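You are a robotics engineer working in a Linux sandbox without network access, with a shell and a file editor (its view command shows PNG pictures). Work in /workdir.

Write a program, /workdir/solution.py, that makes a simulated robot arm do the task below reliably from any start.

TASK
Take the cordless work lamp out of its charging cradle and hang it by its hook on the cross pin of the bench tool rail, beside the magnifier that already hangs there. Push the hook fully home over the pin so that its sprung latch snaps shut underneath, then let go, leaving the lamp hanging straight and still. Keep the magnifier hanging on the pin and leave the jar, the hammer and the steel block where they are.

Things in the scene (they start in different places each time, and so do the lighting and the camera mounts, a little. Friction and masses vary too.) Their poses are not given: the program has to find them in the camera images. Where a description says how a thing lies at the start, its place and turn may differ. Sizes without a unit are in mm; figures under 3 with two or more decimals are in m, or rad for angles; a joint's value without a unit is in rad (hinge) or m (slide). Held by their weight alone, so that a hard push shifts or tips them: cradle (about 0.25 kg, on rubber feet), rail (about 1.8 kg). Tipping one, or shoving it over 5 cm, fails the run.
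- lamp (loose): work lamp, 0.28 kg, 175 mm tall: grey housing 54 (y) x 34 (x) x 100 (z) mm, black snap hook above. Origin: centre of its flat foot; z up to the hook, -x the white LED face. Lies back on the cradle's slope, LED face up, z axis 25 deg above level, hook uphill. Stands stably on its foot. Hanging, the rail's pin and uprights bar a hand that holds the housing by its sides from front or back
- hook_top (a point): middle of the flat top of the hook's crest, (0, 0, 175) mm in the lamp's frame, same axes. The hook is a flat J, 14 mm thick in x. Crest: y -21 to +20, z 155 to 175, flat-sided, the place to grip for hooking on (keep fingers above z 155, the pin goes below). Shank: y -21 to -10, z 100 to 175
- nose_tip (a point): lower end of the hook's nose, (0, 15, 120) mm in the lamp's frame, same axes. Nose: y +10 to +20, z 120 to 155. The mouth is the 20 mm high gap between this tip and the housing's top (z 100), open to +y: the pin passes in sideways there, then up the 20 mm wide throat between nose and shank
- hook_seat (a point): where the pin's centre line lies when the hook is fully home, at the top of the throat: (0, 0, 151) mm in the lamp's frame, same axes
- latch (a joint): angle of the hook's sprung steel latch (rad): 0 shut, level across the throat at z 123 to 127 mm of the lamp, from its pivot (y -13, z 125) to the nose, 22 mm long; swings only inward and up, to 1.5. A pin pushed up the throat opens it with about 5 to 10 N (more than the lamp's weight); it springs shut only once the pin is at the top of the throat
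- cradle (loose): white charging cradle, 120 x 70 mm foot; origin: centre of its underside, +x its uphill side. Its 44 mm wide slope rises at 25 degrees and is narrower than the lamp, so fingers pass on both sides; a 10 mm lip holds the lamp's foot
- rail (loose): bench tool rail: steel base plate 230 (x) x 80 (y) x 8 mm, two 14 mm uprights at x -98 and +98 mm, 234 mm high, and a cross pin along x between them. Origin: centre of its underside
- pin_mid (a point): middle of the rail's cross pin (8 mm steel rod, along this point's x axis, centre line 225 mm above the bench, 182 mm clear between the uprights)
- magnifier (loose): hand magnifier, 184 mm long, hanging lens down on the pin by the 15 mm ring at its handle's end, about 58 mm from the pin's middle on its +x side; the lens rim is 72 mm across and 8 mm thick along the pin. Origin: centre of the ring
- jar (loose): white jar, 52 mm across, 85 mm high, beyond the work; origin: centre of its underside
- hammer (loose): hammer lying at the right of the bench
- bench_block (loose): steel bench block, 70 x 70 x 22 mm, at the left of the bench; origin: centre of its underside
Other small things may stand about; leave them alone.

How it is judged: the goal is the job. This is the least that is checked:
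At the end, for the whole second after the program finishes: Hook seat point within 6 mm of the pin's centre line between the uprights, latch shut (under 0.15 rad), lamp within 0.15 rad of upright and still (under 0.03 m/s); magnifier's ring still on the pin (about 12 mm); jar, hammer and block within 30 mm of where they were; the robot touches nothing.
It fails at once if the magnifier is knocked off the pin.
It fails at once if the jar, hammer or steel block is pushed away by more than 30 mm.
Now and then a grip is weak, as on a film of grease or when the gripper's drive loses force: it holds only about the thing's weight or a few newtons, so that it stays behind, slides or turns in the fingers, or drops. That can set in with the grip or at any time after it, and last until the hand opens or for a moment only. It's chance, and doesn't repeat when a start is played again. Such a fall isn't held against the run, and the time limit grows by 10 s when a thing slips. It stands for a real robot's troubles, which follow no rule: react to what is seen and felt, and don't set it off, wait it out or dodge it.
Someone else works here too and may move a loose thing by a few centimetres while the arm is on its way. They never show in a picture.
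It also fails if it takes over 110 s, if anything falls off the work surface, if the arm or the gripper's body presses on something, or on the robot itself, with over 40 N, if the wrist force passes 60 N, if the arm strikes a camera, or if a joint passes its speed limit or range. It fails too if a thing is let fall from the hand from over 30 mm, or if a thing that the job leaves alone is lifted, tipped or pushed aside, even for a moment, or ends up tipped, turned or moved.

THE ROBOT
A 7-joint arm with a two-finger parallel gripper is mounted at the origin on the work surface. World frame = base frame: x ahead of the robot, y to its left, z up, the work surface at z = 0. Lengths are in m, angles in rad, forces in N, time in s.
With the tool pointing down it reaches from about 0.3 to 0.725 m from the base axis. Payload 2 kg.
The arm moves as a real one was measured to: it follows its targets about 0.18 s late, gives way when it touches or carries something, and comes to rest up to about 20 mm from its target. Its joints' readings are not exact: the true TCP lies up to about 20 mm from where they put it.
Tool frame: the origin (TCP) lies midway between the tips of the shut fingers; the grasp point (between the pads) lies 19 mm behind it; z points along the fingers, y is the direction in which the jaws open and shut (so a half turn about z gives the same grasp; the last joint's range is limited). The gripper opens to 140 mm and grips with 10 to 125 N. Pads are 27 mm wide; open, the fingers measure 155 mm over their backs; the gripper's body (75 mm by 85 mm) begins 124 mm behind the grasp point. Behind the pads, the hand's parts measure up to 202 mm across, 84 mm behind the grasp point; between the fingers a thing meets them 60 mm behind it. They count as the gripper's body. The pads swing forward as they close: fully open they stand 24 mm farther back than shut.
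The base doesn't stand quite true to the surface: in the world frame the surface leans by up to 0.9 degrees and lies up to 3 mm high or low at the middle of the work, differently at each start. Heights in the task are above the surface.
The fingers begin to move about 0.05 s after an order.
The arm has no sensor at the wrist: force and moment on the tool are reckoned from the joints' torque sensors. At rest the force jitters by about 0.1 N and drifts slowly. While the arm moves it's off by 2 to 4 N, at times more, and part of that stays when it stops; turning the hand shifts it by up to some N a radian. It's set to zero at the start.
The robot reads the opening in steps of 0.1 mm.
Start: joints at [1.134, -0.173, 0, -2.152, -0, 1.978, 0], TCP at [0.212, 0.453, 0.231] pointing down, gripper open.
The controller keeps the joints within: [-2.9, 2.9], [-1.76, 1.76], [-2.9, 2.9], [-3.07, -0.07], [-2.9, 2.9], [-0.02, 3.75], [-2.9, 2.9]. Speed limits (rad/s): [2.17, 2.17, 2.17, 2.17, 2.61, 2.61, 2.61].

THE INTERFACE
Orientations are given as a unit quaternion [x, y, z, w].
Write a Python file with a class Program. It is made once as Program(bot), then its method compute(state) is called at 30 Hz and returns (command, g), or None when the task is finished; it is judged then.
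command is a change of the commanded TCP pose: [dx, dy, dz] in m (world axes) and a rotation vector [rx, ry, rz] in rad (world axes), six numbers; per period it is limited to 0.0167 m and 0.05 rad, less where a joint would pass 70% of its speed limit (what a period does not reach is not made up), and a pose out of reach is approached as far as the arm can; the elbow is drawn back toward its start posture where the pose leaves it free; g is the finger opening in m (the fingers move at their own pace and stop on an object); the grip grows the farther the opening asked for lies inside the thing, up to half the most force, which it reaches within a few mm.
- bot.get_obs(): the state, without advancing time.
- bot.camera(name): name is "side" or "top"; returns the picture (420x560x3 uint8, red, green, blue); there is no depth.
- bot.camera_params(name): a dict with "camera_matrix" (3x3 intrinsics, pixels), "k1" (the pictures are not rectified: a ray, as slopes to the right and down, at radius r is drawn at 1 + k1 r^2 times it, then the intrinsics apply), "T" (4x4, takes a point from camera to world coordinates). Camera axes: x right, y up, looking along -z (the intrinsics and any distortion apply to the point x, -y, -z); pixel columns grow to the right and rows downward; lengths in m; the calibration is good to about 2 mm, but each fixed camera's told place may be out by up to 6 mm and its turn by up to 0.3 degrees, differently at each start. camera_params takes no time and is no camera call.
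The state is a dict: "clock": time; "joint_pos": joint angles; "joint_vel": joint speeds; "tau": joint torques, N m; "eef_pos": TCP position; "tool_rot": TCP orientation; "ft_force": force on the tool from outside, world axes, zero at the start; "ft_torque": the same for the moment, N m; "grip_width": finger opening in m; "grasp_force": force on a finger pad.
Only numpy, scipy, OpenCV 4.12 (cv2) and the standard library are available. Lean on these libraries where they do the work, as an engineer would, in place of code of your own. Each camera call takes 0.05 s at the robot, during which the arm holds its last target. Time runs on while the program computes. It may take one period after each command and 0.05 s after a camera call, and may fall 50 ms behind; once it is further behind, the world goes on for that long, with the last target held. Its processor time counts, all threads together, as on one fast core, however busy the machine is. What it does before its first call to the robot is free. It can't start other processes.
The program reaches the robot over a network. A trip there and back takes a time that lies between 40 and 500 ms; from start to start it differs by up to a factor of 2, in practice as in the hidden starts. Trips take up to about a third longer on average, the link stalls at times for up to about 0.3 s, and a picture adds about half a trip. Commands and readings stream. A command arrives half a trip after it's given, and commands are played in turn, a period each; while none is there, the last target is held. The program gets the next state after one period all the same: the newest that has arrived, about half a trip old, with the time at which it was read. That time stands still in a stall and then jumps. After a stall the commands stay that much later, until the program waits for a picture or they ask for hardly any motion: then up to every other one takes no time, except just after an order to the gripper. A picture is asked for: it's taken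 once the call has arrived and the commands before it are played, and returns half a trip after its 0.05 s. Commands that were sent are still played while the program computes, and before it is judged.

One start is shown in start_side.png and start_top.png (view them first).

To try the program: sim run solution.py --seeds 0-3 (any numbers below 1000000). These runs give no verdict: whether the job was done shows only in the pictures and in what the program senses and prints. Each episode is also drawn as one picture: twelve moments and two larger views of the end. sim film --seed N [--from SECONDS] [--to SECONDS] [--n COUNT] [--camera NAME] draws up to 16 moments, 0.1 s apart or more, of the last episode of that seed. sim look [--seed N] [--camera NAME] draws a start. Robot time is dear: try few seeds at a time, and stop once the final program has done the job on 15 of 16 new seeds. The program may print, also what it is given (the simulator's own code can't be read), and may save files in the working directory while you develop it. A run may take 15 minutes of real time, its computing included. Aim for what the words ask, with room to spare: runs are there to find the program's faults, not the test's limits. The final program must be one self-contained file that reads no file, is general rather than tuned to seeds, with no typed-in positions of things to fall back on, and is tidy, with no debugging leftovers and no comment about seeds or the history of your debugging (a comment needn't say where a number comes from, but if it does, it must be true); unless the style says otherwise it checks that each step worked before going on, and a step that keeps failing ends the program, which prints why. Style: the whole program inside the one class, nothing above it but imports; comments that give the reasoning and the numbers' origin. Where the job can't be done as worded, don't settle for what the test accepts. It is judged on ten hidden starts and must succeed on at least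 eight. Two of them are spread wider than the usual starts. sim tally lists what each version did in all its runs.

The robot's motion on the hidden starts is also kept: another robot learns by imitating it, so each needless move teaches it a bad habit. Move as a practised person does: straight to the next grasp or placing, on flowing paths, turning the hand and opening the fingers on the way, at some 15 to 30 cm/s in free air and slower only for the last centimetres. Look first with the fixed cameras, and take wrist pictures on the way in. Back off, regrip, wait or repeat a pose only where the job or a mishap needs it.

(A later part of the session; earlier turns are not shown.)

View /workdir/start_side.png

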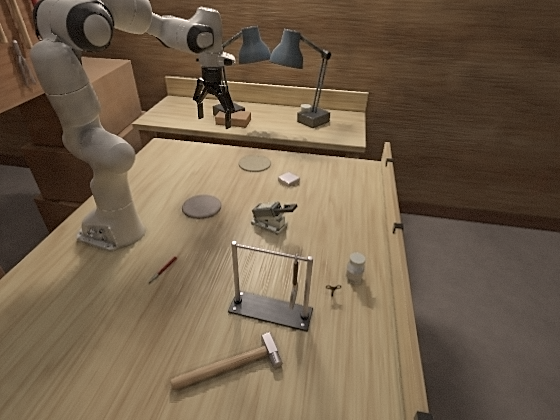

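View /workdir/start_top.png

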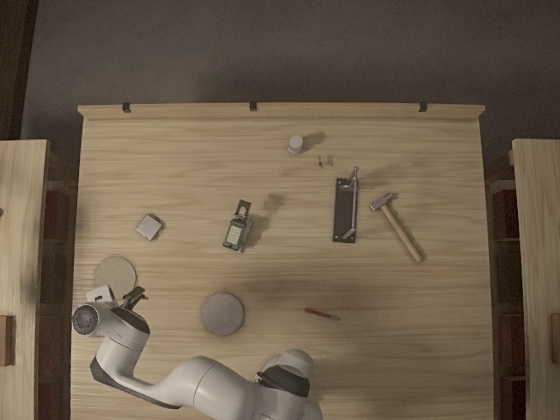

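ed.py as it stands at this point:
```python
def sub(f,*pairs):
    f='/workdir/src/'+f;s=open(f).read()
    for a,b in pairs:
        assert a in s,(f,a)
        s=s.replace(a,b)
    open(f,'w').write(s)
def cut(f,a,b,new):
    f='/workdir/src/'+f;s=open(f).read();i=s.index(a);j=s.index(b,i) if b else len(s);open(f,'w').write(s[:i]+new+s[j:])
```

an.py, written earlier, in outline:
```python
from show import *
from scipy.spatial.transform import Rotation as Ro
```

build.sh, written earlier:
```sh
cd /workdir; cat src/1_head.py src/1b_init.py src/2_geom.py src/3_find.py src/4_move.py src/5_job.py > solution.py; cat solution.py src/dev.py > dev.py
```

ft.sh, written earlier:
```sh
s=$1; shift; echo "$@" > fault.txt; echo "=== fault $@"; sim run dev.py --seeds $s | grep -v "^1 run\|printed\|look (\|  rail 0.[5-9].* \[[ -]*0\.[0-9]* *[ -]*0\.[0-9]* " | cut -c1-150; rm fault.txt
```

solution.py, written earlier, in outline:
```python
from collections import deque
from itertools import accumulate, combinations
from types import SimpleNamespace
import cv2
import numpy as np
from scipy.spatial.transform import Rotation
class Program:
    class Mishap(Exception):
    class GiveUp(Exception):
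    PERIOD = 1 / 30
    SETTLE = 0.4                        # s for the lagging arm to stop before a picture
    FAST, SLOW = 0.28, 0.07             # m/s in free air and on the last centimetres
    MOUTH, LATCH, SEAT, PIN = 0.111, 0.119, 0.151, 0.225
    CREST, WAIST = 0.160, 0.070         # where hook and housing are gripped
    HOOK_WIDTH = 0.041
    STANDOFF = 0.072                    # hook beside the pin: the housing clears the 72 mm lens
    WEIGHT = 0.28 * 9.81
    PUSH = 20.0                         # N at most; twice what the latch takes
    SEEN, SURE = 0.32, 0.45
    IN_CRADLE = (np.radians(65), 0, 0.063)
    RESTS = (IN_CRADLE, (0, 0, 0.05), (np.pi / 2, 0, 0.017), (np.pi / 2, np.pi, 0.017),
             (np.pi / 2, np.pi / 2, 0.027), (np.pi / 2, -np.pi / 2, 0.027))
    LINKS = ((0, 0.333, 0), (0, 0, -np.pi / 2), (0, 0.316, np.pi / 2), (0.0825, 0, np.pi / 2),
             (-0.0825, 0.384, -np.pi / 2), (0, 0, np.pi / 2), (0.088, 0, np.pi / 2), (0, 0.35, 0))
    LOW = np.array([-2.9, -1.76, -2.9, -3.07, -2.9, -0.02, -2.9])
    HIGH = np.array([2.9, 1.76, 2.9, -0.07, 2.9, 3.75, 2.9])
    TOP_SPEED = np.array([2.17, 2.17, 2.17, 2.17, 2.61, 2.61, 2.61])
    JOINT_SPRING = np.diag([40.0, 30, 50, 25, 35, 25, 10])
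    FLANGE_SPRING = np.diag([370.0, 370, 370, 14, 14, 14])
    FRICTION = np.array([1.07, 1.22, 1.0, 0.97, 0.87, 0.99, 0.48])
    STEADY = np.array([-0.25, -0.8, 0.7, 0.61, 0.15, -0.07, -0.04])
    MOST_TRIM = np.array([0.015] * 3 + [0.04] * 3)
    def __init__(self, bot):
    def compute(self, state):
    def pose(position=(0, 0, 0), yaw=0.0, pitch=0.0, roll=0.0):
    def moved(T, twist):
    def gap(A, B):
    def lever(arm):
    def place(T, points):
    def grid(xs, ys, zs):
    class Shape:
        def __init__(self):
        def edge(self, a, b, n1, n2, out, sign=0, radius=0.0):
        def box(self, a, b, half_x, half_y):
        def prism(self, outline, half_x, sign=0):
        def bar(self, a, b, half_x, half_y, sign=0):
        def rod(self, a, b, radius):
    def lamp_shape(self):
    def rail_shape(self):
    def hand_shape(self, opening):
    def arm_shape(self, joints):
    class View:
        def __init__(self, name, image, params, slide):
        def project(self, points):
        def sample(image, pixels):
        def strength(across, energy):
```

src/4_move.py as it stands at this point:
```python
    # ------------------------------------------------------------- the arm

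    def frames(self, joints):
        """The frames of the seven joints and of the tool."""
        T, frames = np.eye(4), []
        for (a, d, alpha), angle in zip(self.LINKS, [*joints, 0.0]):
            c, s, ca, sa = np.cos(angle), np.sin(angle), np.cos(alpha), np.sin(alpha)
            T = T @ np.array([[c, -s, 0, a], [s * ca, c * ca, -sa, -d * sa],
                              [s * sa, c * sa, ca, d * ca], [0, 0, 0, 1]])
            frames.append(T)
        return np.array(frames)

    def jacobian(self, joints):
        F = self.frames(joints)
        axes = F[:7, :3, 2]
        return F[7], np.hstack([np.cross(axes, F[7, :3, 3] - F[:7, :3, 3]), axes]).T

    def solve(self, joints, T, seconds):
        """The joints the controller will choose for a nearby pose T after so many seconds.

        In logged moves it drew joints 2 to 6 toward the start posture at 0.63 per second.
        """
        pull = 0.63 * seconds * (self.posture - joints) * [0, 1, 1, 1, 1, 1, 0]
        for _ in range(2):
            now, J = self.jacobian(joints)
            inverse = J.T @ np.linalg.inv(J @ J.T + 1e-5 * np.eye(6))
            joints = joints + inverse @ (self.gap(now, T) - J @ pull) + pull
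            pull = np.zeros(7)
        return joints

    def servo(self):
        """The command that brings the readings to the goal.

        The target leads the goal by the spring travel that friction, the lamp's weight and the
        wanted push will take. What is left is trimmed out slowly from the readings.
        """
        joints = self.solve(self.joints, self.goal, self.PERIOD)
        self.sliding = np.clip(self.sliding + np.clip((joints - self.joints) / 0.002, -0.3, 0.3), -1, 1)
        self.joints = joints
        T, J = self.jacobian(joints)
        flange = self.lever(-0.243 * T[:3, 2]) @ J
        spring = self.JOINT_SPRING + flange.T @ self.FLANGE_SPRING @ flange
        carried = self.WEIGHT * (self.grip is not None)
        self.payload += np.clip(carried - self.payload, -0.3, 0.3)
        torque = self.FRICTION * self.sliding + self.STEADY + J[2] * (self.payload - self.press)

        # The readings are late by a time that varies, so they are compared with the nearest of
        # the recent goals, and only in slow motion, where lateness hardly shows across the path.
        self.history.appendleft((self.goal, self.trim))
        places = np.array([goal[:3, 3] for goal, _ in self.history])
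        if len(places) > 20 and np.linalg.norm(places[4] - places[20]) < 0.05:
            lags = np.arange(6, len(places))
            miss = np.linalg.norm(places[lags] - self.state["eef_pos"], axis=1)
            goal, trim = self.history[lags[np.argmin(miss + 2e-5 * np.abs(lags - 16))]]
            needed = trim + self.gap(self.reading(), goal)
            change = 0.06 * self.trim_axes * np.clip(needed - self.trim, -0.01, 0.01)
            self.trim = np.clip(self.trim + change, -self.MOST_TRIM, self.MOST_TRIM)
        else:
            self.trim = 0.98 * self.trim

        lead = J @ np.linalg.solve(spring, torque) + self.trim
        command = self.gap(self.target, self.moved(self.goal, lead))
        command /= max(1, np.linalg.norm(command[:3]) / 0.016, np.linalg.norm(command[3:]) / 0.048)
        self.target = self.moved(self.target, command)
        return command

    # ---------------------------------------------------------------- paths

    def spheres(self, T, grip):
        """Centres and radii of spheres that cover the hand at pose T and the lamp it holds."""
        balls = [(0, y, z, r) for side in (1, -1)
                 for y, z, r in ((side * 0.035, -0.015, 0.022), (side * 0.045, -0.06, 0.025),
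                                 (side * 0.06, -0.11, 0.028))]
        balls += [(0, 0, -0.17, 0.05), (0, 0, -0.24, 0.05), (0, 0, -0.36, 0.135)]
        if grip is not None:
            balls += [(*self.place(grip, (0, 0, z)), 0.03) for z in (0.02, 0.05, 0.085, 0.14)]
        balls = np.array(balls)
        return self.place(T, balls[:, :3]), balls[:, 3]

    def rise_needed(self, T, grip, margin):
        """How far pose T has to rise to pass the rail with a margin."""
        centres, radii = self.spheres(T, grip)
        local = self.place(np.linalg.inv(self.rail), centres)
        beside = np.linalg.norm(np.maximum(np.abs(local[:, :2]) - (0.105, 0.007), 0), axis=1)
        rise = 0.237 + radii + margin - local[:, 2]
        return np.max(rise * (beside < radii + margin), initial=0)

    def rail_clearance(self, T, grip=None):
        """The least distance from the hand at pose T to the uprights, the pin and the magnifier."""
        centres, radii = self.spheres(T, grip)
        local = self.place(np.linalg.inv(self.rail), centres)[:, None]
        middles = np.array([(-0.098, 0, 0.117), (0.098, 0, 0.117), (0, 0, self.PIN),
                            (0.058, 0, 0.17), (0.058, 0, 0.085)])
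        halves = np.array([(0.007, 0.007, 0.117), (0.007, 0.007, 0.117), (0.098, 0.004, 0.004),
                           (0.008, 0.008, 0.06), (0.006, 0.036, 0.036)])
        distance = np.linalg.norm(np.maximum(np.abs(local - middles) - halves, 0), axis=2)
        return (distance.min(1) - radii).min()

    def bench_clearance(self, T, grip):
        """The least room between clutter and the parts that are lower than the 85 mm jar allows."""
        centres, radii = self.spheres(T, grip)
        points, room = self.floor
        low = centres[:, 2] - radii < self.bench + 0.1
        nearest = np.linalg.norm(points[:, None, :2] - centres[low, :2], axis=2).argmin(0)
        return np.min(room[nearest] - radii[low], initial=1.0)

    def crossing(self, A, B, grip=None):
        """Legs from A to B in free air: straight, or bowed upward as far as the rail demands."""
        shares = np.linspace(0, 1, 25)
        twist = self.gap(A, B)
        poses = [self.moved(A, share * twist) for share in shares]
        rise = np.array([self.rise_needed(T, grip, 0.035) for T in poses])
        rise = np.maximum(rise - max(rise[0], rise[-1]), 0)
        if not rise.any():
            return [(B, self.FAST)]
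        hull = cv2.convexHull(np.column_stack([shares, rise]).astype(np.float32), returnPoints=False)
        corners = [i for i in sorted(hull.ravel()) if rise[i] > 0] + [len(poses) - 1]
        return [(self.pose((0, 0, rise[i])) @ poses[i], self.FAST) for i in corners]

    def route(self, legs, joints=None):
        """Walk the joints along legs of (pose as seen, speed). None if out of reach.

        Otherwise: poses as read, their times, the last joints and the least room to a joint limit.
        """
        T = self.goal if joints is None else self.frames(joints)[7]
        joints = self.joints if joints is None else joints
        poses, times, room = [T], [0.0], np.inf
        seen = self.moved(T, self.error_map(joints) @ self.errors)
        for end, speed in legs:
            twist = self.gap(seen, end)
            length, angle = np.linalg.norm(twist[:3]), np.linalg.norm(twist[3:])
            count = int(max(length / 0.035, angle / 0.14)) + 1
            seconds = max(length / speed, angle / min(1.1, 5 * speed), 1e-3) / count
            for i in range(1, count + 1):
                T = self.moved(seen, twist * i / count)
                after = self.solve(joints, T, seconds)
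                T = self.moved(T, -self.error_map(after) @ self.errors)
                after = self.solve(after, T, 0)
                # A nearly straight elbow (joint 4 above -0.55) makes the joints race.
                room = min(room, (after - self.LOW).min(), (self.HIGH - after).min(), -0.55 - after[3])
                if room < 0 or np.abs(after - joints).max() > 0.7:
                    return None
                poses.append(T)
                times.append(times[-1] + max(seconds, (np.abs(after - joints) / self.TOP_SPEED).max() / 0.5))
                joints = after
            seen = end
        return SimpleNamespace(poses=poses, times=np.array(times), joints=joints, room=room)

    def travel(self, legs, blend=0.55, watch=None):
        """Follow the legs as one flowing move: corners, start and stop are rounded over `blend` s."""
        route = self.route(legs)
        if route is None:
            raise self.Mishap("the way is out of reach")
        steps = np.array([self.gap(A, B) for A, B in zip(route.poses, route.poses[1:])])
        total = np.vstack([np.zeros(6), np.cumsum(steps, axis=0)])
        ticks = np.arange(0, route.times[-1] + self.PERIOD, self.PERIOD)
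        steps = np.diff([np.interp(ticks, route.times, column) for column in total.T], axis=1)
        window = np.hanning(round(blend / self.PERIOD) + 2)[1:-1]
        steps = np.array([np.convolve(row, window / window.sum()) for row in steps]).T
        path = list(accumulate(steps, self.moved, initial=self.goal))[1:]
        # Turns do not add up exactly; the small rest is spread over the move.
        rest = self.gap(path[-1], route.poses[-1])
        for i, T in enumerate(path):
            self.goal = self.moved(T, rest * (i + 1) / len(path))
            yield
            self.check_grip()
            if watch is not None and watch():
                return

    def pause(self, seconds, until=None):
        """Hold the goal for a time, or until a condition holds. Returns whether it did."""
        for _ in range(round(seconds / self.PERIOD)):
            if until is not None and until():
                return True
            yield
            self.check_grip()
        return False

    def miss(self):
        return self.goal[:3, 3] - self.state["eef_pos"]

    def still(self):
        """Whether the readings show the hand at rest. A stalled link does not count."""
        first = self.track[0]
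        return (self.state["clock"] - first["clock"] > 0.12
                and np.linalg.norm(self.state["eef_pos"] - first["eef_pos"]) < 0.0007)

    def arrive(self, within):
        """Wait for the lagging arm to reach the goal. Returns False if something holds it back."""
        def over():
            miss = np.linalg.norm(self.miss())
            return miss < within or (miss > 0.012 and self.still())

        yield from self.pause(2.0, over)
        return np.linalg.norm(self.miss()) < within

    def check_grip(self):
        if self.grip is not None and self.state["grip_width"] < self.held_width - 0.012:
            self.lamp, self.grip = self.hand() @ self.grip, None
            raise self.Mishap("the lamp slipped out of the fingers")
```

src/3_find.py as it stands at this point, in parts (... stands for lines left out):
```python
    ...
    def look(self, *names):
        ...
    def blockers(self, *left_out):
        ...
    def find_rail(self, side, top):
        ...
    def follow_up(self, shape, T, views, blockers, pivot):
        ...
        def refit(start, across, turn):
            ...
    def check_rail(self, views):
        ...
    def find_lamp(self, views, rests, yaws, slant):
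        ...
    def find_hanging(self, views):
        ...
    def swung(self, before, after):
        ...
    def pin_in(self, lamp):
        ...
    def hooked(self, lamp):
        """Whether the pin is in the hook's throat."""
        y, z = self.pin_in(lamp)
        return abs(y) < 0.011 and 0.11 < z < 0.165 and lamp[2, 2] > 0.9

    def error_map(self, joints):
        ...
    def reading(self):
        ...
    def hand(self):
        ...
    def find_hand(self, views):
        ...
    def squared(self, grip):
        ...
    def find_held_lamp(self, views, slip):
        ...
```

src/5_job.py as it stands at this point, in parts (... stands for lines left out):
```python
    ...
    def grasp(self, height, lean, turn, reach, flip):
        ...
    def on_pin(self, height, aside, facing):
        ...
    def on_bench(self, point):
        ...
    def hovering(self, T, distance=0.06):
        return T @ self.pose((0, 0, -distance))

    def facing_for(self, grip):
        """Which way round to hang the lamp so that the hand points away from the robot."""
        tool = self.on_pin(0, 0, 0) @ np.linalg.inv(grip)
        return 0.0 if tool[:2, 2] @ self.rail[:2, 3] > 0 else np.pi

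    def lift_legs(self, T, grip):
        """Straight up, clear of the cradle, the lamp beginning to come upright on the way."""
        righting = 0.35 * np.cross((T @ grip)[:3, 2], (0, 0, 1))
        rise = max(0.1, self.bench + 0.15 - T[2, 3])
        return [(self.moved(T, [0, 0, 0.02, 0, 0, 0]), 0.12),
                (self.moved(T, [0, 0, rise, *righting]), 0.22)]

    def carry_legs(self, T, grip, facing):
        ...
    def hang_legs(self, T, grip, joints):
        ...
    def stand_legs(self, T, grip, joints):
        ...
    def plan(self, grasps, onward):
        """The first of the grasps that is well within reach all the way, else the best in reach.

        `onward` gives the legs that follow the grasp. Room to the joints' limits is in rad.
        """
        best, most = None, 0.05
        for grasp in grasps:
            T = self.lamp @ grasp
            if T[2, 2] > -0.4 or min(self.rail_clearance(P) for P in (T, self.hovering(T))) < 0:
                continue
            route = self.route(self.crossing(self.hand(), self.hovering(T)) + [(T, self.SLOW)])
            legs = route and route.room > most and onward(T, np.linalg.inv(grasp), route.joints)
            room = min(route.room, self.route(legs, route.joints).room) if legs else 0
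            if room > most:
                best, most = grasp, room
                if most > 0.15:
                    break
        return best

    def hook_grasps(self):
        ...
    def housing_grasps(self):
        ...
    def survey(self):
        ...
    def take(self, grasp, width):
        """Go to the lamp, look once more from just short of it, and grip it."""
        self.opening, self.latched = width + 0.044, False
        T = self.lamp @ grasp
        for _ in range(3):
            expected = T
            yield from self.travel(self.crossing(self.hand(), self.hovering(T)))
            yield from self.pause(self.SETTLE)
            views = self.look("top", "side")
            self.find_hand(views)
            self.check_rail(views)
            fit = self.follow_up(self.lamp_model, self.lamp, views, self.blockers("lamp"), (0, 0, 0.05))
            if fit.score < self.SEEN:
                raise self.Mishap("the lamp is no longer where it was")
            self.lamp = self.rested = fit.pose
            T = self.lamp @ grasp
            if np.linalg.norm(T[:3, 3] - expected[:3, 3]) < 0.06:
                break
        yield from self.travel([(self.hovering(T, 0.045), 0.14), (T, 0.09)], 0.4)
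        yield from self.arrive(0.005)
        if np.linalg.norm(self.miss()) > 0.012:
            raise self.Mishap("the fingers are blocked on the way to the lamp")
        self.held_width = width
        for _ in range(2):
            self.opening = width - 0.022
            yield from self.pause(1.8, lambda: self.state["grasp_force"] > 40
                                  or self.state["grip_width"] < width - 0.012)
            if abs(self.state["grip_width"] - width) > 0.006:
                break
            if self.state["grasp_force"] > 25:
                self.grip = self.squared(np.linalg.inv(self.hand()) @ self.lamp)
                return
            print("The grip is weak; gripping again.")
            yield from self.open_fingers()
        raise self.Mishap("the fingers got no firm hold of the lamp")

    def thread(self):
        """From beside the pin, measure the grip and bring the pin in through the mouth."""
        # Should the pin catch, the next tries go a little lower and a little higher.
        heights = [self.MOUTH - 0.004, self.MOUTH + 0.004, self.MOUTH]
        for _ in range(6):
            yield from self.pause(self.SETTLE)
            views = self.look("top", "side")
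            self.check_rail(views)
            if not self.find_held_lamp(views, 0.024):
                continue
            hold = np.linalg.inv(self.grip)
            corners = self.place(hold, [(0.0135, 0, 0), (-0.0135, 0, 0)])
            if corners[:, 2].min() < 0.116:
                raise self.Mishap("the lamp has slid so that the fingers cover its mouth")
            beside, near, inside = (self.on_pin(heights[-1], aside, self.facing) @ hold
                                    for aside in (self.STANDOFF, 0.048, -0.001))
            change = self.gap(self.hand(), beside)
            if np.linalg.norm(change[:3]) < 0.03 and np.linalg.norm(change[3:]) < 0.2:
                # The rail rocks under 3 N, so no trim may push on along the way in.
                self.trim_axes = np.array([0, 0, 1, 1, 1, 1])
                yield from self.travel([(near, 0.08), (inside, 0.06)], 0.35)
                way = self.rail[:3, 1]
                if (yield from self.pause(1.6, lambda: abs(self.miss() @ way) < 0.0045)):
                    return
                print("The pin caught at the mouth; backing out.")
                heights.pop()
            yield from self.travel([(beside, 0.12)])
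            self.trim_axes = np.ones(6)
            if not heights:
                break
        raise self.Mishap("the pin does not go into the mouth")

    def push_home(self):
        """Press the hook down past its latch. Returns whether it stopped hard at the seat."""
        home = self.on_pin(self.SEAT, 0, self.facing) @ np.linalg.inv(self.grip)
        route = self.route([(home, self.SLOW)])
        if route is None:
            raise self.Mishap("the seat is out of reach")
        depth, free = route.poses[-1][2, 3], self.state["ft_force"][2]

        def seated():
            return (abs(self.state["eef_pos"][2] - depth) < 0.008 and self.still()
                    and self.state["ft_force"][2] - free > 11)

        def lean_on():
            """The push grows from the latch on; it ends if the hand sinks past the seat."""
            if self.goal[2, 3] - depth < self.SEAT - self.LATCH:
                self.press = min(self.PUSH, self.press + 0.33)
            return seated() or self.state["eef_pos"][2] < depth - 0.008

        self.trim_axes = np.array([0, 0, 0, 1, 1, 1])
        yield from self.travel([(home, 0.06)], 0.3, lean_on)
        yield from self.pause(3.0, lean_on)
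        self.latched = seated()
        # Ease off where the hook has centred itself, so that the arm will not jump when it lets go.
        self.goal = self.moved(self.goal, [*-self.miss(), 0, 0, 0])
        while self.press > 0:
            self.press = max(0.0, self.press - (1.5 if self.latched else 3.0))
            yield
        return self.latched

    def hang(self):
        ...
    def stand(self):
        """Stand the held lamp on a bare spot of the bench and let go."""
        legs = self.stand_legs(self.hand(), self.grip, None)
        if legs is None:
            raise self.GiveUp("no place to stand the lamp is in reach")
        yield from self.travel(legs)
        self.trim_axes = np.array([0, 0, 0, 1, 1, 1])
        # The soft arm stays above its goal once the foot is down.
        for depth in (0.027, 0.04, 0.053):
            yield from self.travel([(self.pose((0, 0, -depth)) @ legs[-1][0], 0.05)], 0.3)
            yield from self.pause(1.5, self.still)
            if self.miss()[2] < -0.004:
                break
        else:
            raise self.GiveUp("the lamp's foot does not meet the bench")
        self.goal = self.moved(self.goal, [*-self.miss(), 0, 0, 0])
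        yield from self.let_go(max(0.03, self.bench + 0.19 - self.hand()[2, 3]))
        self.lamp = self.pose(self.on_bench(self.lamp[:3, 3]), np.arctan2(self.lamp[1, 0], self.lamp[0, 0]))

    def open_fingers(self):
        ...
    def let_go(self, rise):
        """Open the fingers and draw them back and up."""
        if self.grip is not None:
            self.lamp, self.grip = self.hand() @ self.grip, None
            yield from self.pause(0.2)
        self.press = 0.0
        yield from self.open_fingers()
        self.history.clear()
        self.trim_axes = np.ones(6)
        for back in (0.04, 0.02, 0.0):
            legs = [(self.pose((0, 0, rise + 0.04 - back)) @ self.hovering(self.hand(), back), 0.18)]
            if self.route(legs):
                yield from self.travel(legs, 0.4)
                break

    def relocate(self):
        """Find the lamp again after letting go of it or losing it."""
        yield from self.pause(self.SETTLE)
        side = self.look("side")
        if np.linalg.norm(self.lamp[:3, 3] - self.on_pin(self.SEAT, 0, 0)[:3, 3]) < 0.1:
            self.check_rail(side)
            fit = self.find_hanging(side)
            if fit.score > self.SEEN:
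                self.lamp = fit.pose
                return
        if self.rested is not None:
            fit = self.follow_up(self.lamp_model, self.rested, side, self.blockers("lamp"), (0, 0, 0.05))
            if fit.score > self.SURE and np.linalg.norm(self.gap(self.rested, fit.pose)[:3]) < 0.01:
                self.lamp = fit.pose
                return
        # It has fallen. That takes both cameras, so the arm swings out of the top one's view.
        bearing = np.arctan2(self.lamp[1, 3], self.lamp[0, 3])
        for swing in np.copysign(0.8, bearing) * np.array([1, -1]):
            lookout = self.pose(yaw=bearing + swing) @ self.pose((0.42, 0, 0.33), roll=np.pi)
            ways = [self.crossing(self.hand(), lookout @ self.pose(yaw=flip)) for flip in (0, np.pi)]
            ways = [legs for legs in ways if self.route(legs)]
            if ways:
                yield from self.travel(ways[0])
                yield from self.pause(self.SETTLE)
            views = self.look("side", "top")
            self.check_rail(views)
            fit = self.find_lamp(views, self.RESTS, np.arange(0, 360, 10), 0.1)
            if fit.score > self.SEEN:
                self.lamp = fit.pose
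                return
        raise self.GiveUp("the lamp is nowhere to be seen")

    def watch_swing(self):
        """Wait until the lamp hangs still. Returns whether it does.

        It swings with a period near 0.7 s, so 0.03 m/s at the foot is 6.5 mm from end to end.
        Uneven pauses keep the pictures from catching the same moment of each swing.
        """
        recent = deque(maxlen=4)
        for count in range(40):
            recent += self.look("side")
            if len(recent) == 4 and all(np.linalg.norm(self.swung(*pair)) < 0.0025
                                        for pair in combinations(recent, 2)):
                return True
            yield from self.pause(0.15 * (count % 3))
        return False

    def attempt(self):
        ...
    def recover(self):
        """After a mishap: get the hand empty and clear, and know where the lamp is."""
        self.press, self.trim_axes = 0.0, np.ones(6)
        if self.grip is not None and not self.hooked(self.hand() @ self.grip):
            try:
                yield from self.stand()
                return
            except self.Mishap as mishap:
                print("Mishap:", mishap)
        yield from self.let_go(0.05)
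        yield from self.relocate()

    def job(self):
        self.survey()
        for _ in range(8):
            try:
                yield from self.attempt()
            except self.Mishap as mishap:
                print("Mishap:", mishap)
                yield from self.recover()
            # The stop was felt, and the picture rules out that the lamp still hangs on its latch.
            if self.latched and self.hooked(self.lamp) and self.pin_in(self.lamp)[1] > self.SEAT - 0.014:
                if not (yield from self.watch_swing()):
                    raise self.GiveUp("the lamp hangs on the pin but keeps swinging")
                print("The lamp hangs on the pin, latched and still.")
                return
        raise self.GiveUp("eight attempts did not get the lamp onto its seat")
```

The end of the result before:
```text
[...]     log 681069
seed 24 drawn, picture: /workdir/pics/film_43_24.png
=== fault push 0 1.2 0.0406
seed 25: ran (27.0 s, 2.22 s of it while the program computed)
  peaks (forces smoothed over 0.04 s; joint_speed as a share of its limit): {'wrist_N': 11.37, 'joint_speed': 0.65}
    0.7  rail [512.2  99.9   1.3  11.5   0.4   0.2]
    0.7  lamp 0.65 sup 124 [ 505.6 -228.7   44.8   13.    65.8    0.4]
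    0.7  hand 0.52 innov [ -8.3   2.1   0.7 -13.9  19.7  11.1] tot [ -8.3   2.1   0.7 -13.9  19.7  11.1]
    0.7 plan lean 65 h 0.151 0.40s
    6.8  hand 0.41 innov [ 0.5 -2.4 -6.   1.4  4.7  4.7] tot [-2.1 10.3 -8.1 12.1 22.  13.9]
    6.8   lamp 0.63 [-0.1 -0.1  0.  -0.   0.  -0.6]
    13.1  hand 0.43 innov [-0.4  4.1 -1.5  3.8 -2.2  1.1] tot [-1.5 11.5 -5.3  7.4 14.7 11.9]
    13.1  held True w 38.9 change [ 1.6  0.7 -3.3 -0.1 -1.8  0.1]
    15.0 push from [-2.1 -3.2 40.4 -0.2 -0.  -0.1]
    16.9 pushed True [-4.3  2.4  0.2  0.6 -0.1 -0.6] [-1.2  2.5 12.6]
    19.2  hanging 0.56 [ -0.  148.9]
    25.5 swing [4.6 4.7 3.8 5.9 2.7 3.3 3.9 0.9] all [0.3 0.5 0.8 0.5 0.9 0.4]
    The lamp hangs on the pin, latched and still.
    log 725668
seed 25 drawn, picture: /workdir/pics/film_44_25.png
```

```bash
cd /workdir; sim film --seed 23 --from 9.5 --to 42 --n 16 --camera side; python3 show.py 724496 725668
```

View /workdir/pics/film_42_23.png

View /tmp/p.png

```text
picture: /workdir/pics/part_1_23.png
```

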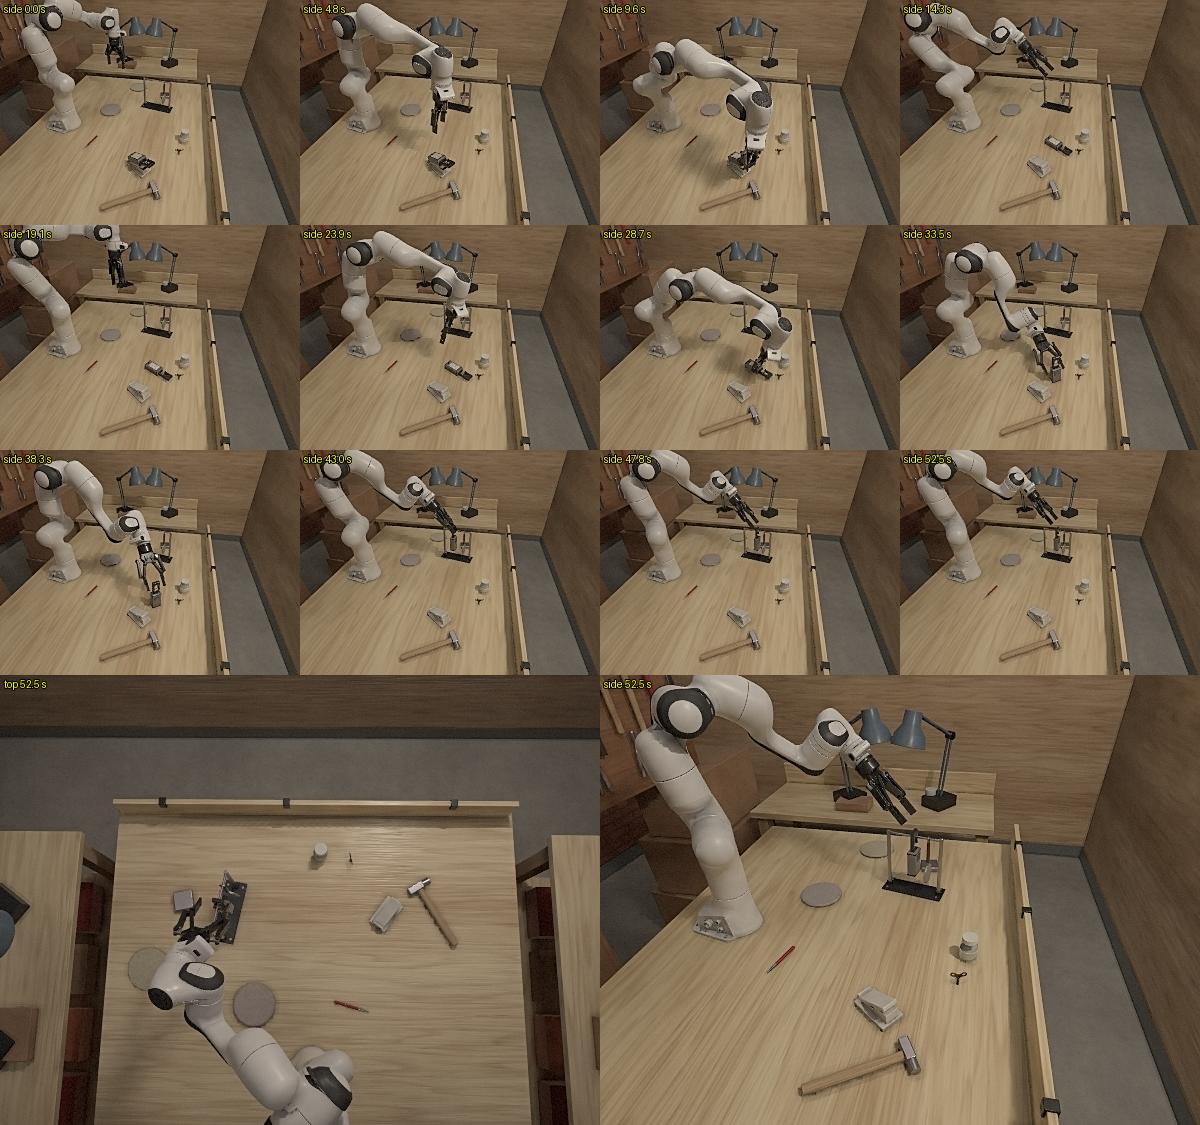

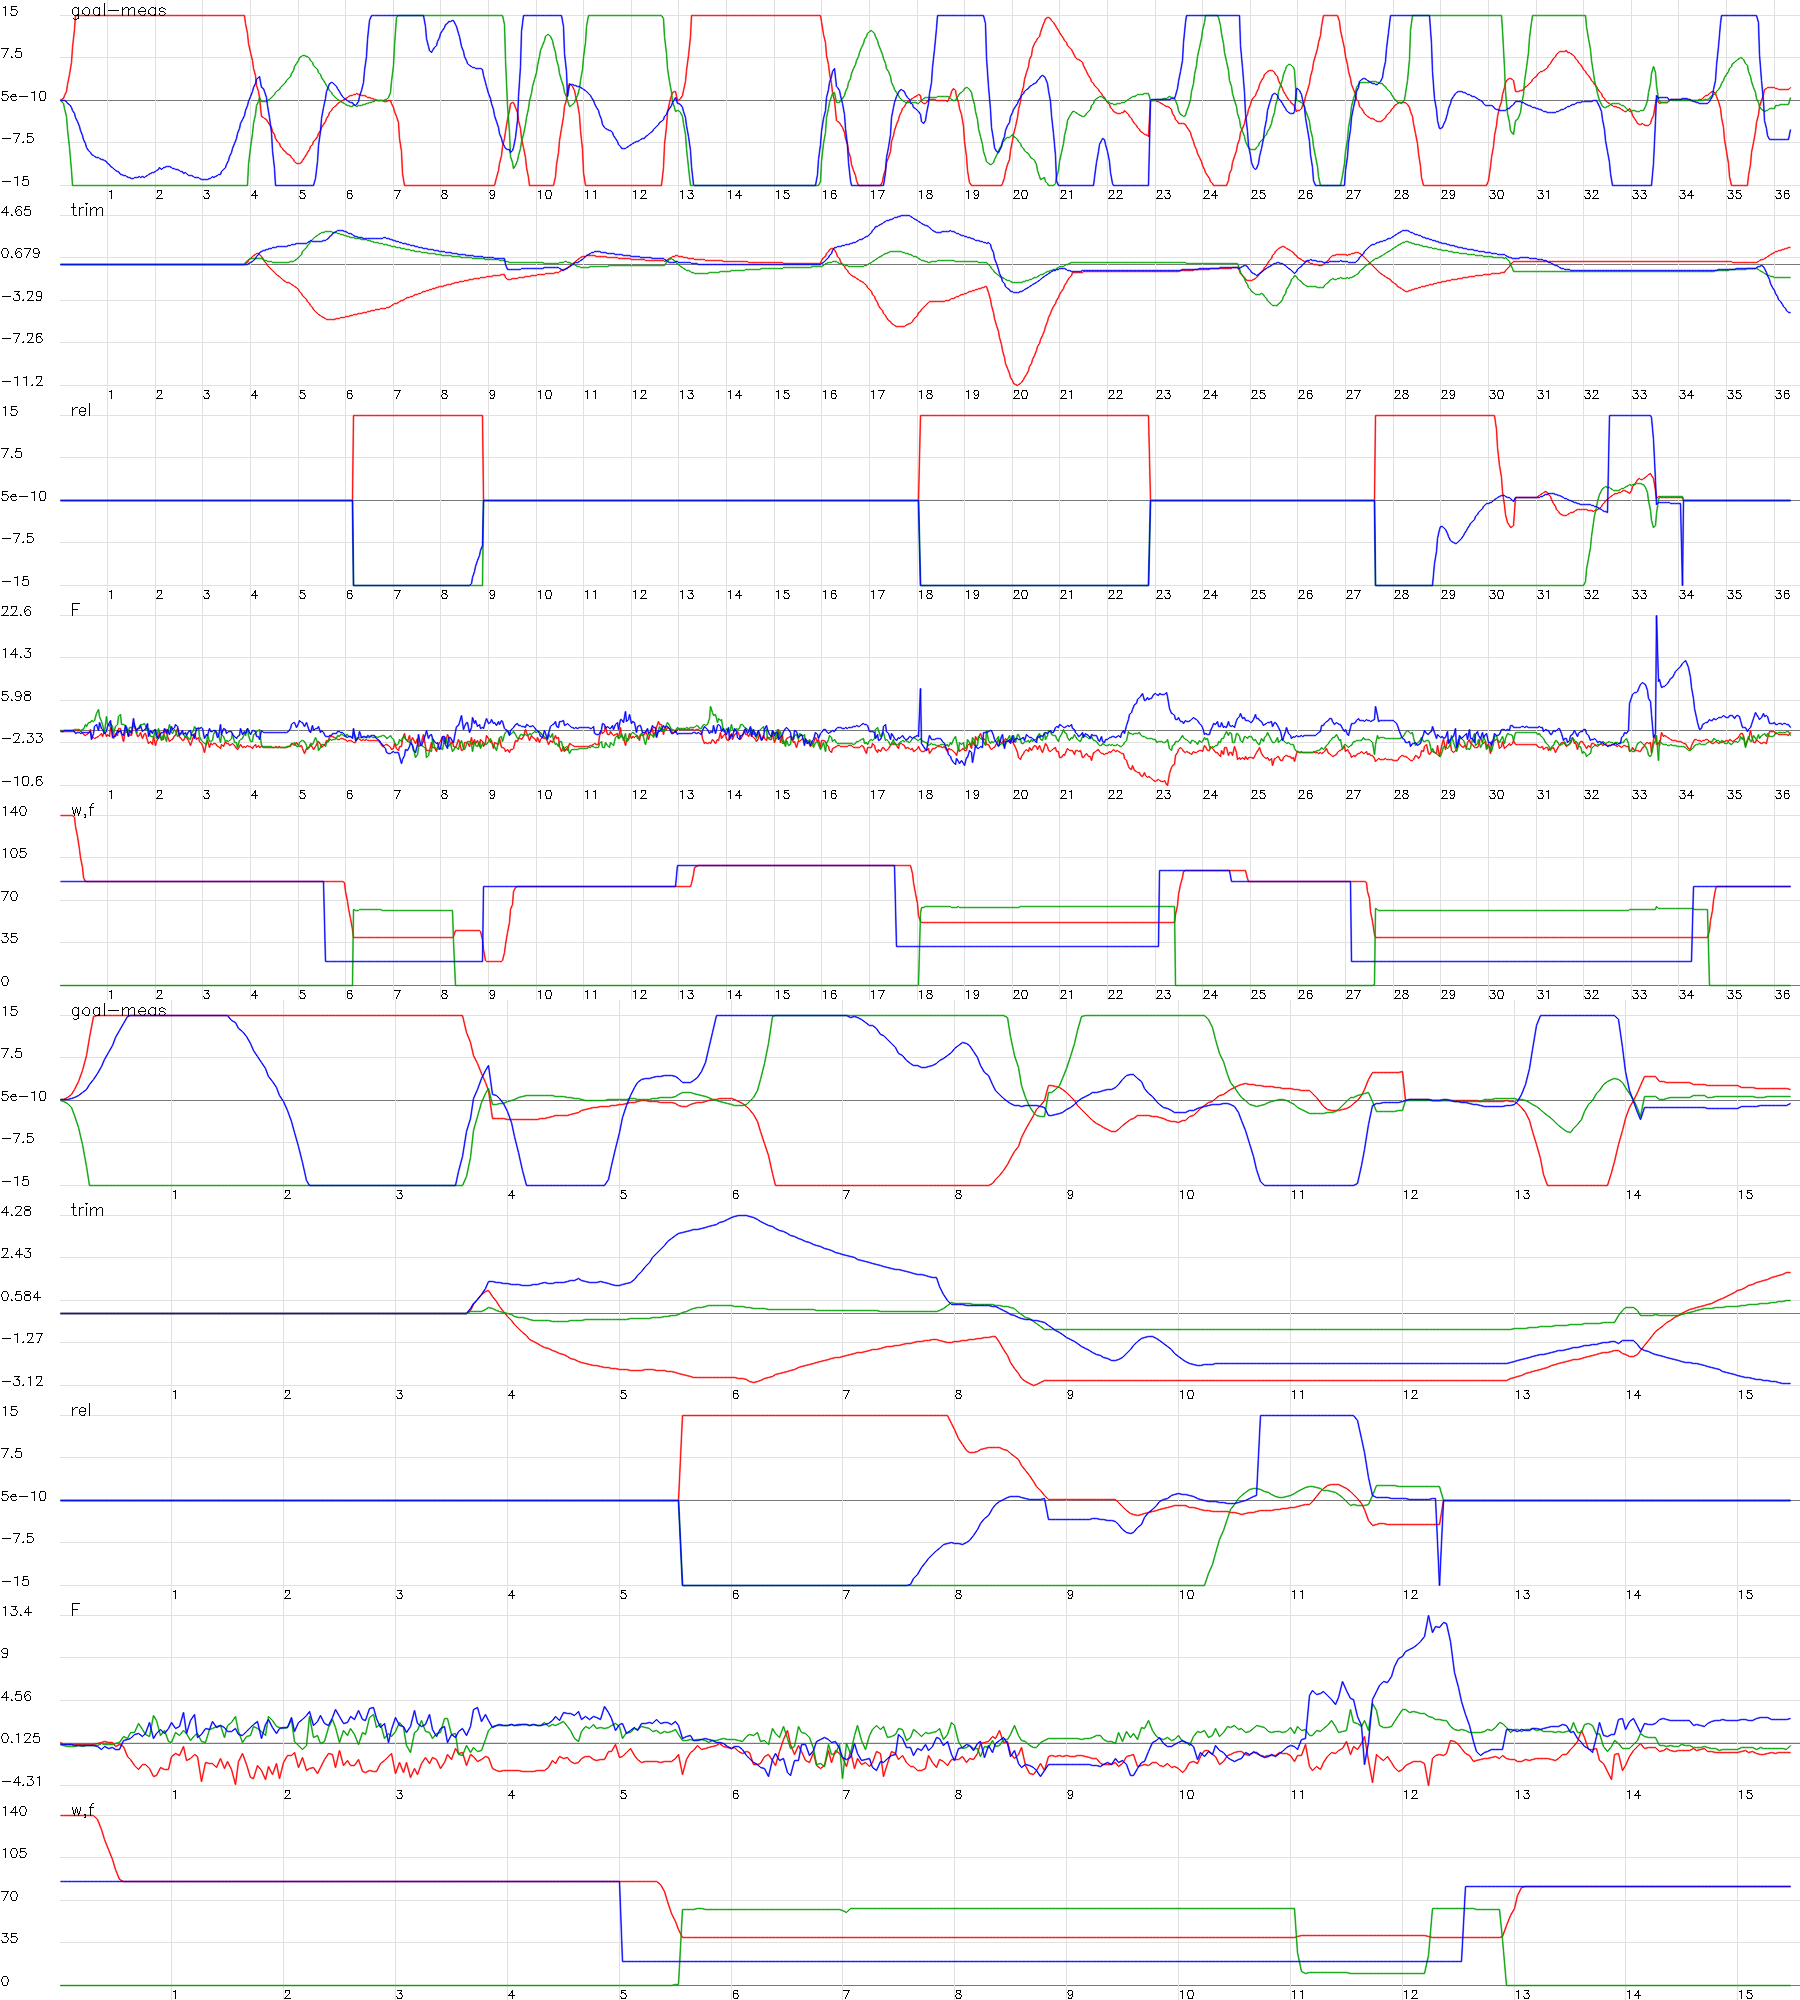

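```bash
cd /workdir; python3 - <<'E'
from ed import *
sub('4_move.py',("""        rise = np.array([self.rise_needed(T, grip, 0.035) for T in poses])
        rise = np.maximum(rise - max(rise[0], rise[-1]), 0)
""","""        rise = np.array([self.rise_needed(T, grip, 0.032) for T in poses])
        # An end that lies within the margin is no reason for a hump on the way to it.
        rise = np.maximum(rise - min(0.03, max(rise[0], rise[-1])), 0)
        rise[[0, -1]] = 0
"""))
sub('3_find.py',("0.11 < z < 0.165","0.1 < z < 0.165"))
sub('5_job.py',
("    def lift_legs(",'''    def approach_legs(self, T):
        """To just short of the grasp T; a low one from above, so as to sweep nothing over."""
        near = self.hovering(T)
        if near[2, 3] > self.bench + 0.135:
            return self.crossing(self.hand(), near)
        above = self.pose((0, 0, self.bench + 0.16 - near[2, 3])) @ near
        return self.crossing(self.hand(), above) + [(near, 0.2)]

    def lift_legs('''),
("self.route(self.crossing(self.hand(), self.hovering(T)) + [(T, self.SLOW)])","self.route(self.approach_legs(T) + [(T, self.SLOW)])"),
("self.travel(self.crossing(self.hand(), self.hovering(T)))","self.travel(self.approach_legs(T))"),
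("""        for _ in range(6):
            yield from self.pause(self.SETTLE)""","""        for slip in (0.024, 0.048, 0.048, 0.024, 0.024):
            yield from self.pause(self.SETTLE)"""),("find_held_lamp(views, 0.024)","find_held_lamp(views, slip)"),
("""        self.trim_axes = np.array([0, 0, 0, 1, 1, 1])
        # The soft arm stays above its goal once the foot is down.
        for depth in (0.027, 0.04, 0.053):""","""        self.trim_axes, free = np.zeros(6), self.state["ft_force"][2]
        # Once the foot is down the soft arm stays above its goal, and the weight is off it.
        for depth in (0.023, 0.033, 0.043, 0.053):"""),
("if self.miss()[2] < -0.004:","if self.miss()[2] < -0.003 and self.state[\"ft_force\"][2] - free > 2:"),
("            yield from self.pause(0.2)\n","            yield from self.pause(0.25)\n"),
("""                print("Mishap:", mishap)
        yield from self.let_go""","""                if self.grip is not None:
                    raise self.GiveUp("the lamp cannot be put down") from mishap
                print("Mishap:", mishap)
        yield from self.let_go"""))
cut('5_job.py','        # It has fallen.','    def watch_swing','''        # It has fallen. Unless both cameras show all of it, the arm swings out of their view.
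        bearing = np.arctan2(self.lamp[1, 3], self.lamp[0, 3])
        for swing in np.copysign(0.8, bearing) * np.array([0, 1, -1]):
            lookout = self.pose(yaw=bearing + swing) @ self.pose((0.42, 0, 0.33), roll=np.pi)
            ways = [self.crossing(self.hand(), lookout @ self.pose(yaw=flip)) for flip in (0, np.pi)]
            ways = [legs for legs in ways if swing and self.route(legs)]
            if ways:
                yield from self.travel(ways[0])
                yield from self.pause(self.SETTLE)
            views = self.look("side", "top")
            self.check_rail(views)
            fit = self.find_lamp(views, self.RESTS, np.arange(0, 360, 10), 0.1)
            if fit.support > (25 if swing else 60):
                self.lamp = fit.pose
                return
        raise self.GiveUp("the lamp is nowhere to be seen")

''')
E
sh build.sh; cat > o3.py <<'E'
from an import *
import solution,time
class Bot:
    def get_obs(s): return s.p['state']
    def camera(s,n): return s.p['img'][n]
    def camera_params(s,n): return s.c[n]
def one(k):
    rng=np.random.default_rng(k);L,pics,cams,_=getlog(k);b=Bot();b.c=cams;b.p=pics[0];p=solution.Program(b);p.solve=lambda q,*a:q;p.survey();p.held_width=.041;out=[k]
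    def push(T,c):
        a=rng.uniform(0,7);d=rng.uniform(.012,.055);C=p.pose(p.place(T,c));return p.pose((d*np.cos(a),d*np.sin(a),0))@C@p.pose(yaw=rng.uniform(-.3,.3))@np.linalg.inv(C)@T
    for q in pics[1:3]:
        b.p=q;V=p.look(*q['img'])
        if q['before']['grip'] is not None: p.grip=p.squared(q['before']['grip'])
        else: p.find_hand(V)
        for n,sh,T,c in [('rail',p.rail_model,p.rail,(0,0,0))]+[('lamp',p.lamp_model,p.lamp,(0,0,.05))]*(q is pics[1]):
            F=[p.follow_up(sh,push(T,c),V,p.blockers(n),c) for _ in range(6)];pt=(0,0,.225 if n=='rail' else .16)
            out.append('%s err %.1f sc %.2f'%(n,max(np.linalg.norm(p.place(f.pose,pt)-p.place(T,pt)) for f in F)*1e3,min(f.score for f in F)))
    b.p=pics[2];V=p.look('side','top');f=p.find_lamp(V,p.RESTS,np.arange(0,360,10),.1);out.append('no lamp on bench: sc %.2f sup %.0f'%(f.score,f.support))
    b.p=pics[1];p.grip=None;out.append('empty pin %.2f'%p.find_hanging(p.look('side')).score)
    return out
from multiprocessing import Pool
for r in Pool(4).map(one,(688728,699290,718229,693033,703205,701962,711670,725668)): print(*r,sep=' | ')
E
OMP_NUM_THREADS=1 python3 o3.py
```

```bash
cd /workdir; sh ft.sh 26 carry 1.0 1.5 0.0408; sh ft.sh 27 push 0.2 1.6 0.0411; sh ft.sh 28 carry 3.2 3.8 0.045
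```

```text
688728 | rail err 0.1 sc 0.64 | lamp err 0.5 sc 0.57 | rail err 0.2 sc 0.61 | no lamp on bench: sc 0.41 sup 18 | empty pin 0.08
699290 | rail err 0.3 sc 0.62 | lamp err 0.5 sc 0.58 | rail err 0.1 sc 0.58 | no lamp on bench: sc 0.29 sup -3 | empty pin 0.10
718229 | rail err 0.2 sc 0.78 | lamp err 0.2 sc 0.61 | rail err 0.3 sc 0.77 | no lamp on bench: sc 0.47 sup 26 | empty pin 0.18
693033 | rail err 0.2 sc 0.68 | lamp err 1.2 sc 0.49 | rail err 0.3 sc 0.67 | no lamp on bench: sc 0.36 sup 10 | empty pin 0.11
703205 | rail err 0.1 sc 0.66 | lamp err 0.2 sc 0.58 | rail err 0.2 sc 0.61 | no lamp on bench: sc 0.30 sup 1 | empty pin 0.23
701962 | rail err 0.2 sc 0.64 | lamp err 0.4 sc 0.62 | rail err 0.3 sc 0.58 | no lamp on bench: sc 0.41 sup 22 | empty pin 0.13
711670 | rail err 0.8 sc 0.57 | lamp err 0.5 sc 0.60 | rail err 0.6 sc 0.59 | no lamp on bench: sc 0.37 sup 9 | empty pin 0.03
725668 | rail err 0.2 sc 0.71 | lamp err 0.6 sc 0.63 | rail err 0.2 sc 0.66 | no lamp on bench: sc 0.35 sup 11 | empty pin 0.06
```

```text
=== fault carry 1.0 1.5 0.0408
seed 26: ran (26.39 s, 2.19 s of it while the program computed)
  peaks (forces smoothed over 0.04 s; joint_speed as a share of its limit): {'wrist_N': 18.31, 'joint_speed': 0.54}
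    0.7  rail [482.6 244.   -1.7 -13.7  -0.   -0.3]
    0.7  lamp 0.63 sup 117 [ 448.1 -353.7   46.2    5.7   64.7    1. ]
    0.7  hand 0.56 innov [-10.9  -9.9  -3.5 -18.   16.6  14.6] tot [-10.9  -9.9  -3.5 -18.   16.6  14.6]
    0.7 plan lean 50 h 0.146 0.08s
    6.7  hand 0.52 innov [ 2.3  1.1 -4.   9.  -0.1  3.4] tot [-1.8  4.4 -9.2 24.8 18.6 14.1]
    6.7   lamp 0.62 [-0.   0.  -0.   0.   0.1  0.7]
    13.1  hand 0.35 innov [-0.3 -1.8 -0.8 -1.2 -1.9 -1.5] tot [ -5.8 -10.   -8.6  -4.5  21.7   1.3]
    13.1  held True w 38.2 change [ 13.7  -1.6  -5.2  -0.  -54.5  -0.3]
    16.7  hand 0.43 innov [-1.7  0.3  1.7  0.2 -3.9 -0.4] tot [-11.4  -0.8  -3.9   4.1  21.7  17.2]
    16.7  held True w 38.2 change [0.  1.8 3.  0.1 1.3 0.5]
    18.7 push from [ 3.3 -3.2 39.8  0.   0.2  0.1]
    20.5 pushed True [ 9.1  2.2  2.  -0.  -0.5 -0.4] [ 0.8  0.4 11.9]
    22.8  hanging 0.63 [ -0.  150.4]
    25.0 swing [0.5] all [0.5 0.5 0.2 0.1 0.5 0.5]
    The lamp hangs on the pin, latched and still.
    log 718859
seed 26 drawn, picture: /workdir/pics/film_45_26.png
=== fault push 0.2 1.6 0.0411
seed 27: ran (43.62 s, 3.66 s of it while the program computed)
  peaks (forces smoothed over 0.04 s; joint_speed as a share of its limit): {'wrist_N': 13.85, 'joint_speed': 0.49}
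    0.9  rail [ 528.1 -286.     0.8  -12.2   -0.5    0.4]
    0.9  lamp 0.67 sup 127 [477.7 358.8  45.9 -20.1  64.8  -0.7]
    0.9  hand 0.51 innov [-12.1  -2.2  -3.5 -16.1  12.1  10.4] tot [-12.1  -2.2  -3.5 -16.1  12.1  10.4]
    0.9 plan lean 50 h 0.146 0.07s
    5.7  hand 0.61 innov [ 0.7  0.9  0.5 13.4  2.9  1.7] tot [-11.7   6.1  -3.7  12.6  22.   11.9]
    5.7   lamp 0.63 [ 0.1  0.2 -0.  -0.   0.   0.5]
    13.9  hand 0.51 innov [-0.9  0.9 -3.2  2.7 -0.3  0.6] tot [-2.6  8.  -6.7  7.8 10.6 12.8]
    13.9  held True w 39.1 change [-3.1 -0.  -0.3  0.1 -0.8 -0.1]
    16.0 push from [-0.6 -2.9 38.7 -0.1  0.2 -0.1]
    17.6 pushed False [-5.5 -1.6 -9.6  0.1  1.  -0. ] [-0.5 -2.2  4.4]
    19.2  hand 0.39 innov [-0.3 -1.7 -0.2  0.6  1.3 -1.8] tot [-4.4  5.8 -7.1  7.8 14.   9.7]
    19.2  held True w 38.6 change [ 6.8 -0.8 34.7 -0.1  0.8  0.3]
    The lamp is on the pin, but no seat was felt.
    22.4  hanging 0.64 [ -0.8 129.3]
    22.4 plan lean 45 h 0.144 0.00s
    24.6  hand 0.48 innov [ 0.2  0.8 -0.2  0.7 -0.3 -0.1] tot [-3.4  7.5 -7.9 11.  12.6 10.5]
    24.6   lamp 0.36 [ 0.5 -0.5  0.2  0.6  0.2  0.7]
    26.9 push from [ 0.1 -2.9 22.  -0.2 -0.2  1.7]
    28.2 pushed False [ -5.1   0.1 -10.1   0.1   1.1   0.3] [-1.5 -1.4  5.2]
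    30.8  hanging 0.59 [  0.2 154.7]
    30.8 plan lean 45 h 0.144 0.00s
    33.0  hand 0.48 innov [-0.   0.4 -0.2  1.  -0.4 -0.1] tot [-3.7  7.5 -7.8 11.7 12.2 10.7]
    33.0   lamp 0.46 [-0.7 -1.6 -0.3  0.3  0.8  0.6]
    35.2 push from [-0.6 -1.4 -3.9  0.3 -0.1  2.7]
    36.9 pushed True [-2.9 -0.2 -4.6  0.2  0.3  0.5] [-5.1  2.9 14.8]
    39.4  hanging 0.59 [  0.1 154.3]
    42.1 swing [0.8] all [0.7 0.6 0.8 0.2 0.5 0.3]
    The lamp hangs on the pin, latched and still.
    log 683823
seed 27 drawn, picture: /workdir/pics/film_46_27.png
=== fault carry 3.2 3.8 0.045
seed 28: ran (59.43 s, 10.13 s of it while the program computed)
  peaks (forces smoothed over 0.04 s; joint_speed as a share of its limit): {'wrist_N': 13.1, 'joint_speed': 0.6}
    0.7  rail [508.5 313.9  -1.   18.4  -0.2   0.2]
    0.7  lamp 0.69 sup 134 [ 411.8 -199.    44.6   -2.7   64.6   -0.1]
    0.7  hand 0.54 innov [-11.1  -0.5  -6.3 -13.9  15.1   8.3] tot [-11.1  -0.5  -6.3 -13.9  15.1   8.3]
    0.7 plan lean 45 h 0.144 0.04s
    6.1  hand 0.57 innov [2.9 4.5 1.3 8.9 6.1 7.6] tot [-3.1 13.7 -5.  19.5 20.8 14. ]
    6.1   lamp 0.69 [-0.1 -0.   0.1 -0.  -0.1  0.1]
    12.1  hand 0.36 innov [-0.8 -3.6 -2.3  4.2 -0.1 -4.5] tot [ -7.8   1.3 -12.8  -4.5  23.4   5.2]
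    12.1  held True w 38.9 change [ 0.  -0.9 -1.3  0.   0.2  0. ]
    Mishap: the lamp slipped out of the fingers
    15.6  hanging 0.13 [ -0.1 141.3]
    15.6   lamp 0.19 [   7.8  -23.7    0.     0.1    0.1 -309.2]
    16.6  lamp 0.43 sup 35 [532.  176.4  19.4 179.  -87.7 -86.2]
    23.8  lamp 0.44 sup 36 [ 531.9  176.5   19.3 -179.7  -88.   -87.4]
    23.8 plan lean 55 h 0.065 0.07s
    31.6  hand 0.50 innov [ 1.5 -0.5  1.1 -0.9 -2.9  1.6] tot [-6.7 11.6 -2.7 14.8 13.6 11.3]
    31.6   lamp 0.44 [-0.4  0.4  0.1  0.1 -0.  -0. ]
    41.3 plan lean 45 h 0.144 0.05s
    43.2  hand 0.51 innov [ 0.8 -1.7 -0.2 -0.3 -2.3  0.6] tot [-6.6  8.5 -6.7  8.1 12.1 14.1]
    43.2   lamp 0.43 [ 2.6 -0.1  0.5  0.2  0.9 -0.4]
    49.7  hand 0.47 innov [-0.7 -0.9 -0.9  0.1 -1.5  0.2] tot [ -6.6  -2.  -11.9 -10.4  18.1   1.7]
    49.7  held True w 39.2 change [-0.4  0.2  3.  -0.   0.  -0.2]
    51.7 push from [  1.    2.9  39.7 180.   -0.1  -0.1]
    53.5 pushed True [   0.2    1.7    1.  -180.     0.2    0. ] [-5.5 -2.3 11.8]
    55.8  hanging 0.55 [ -0.  148.8]
    58.0 swing [1.7] all [1.4 1.7 1.3 1.2 1.2 0.4]
    The lamp hangs on the pin, latched and still.
    log 714588
seed 28 drawn, picture: /workdir/pics/film_47_28.png
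```

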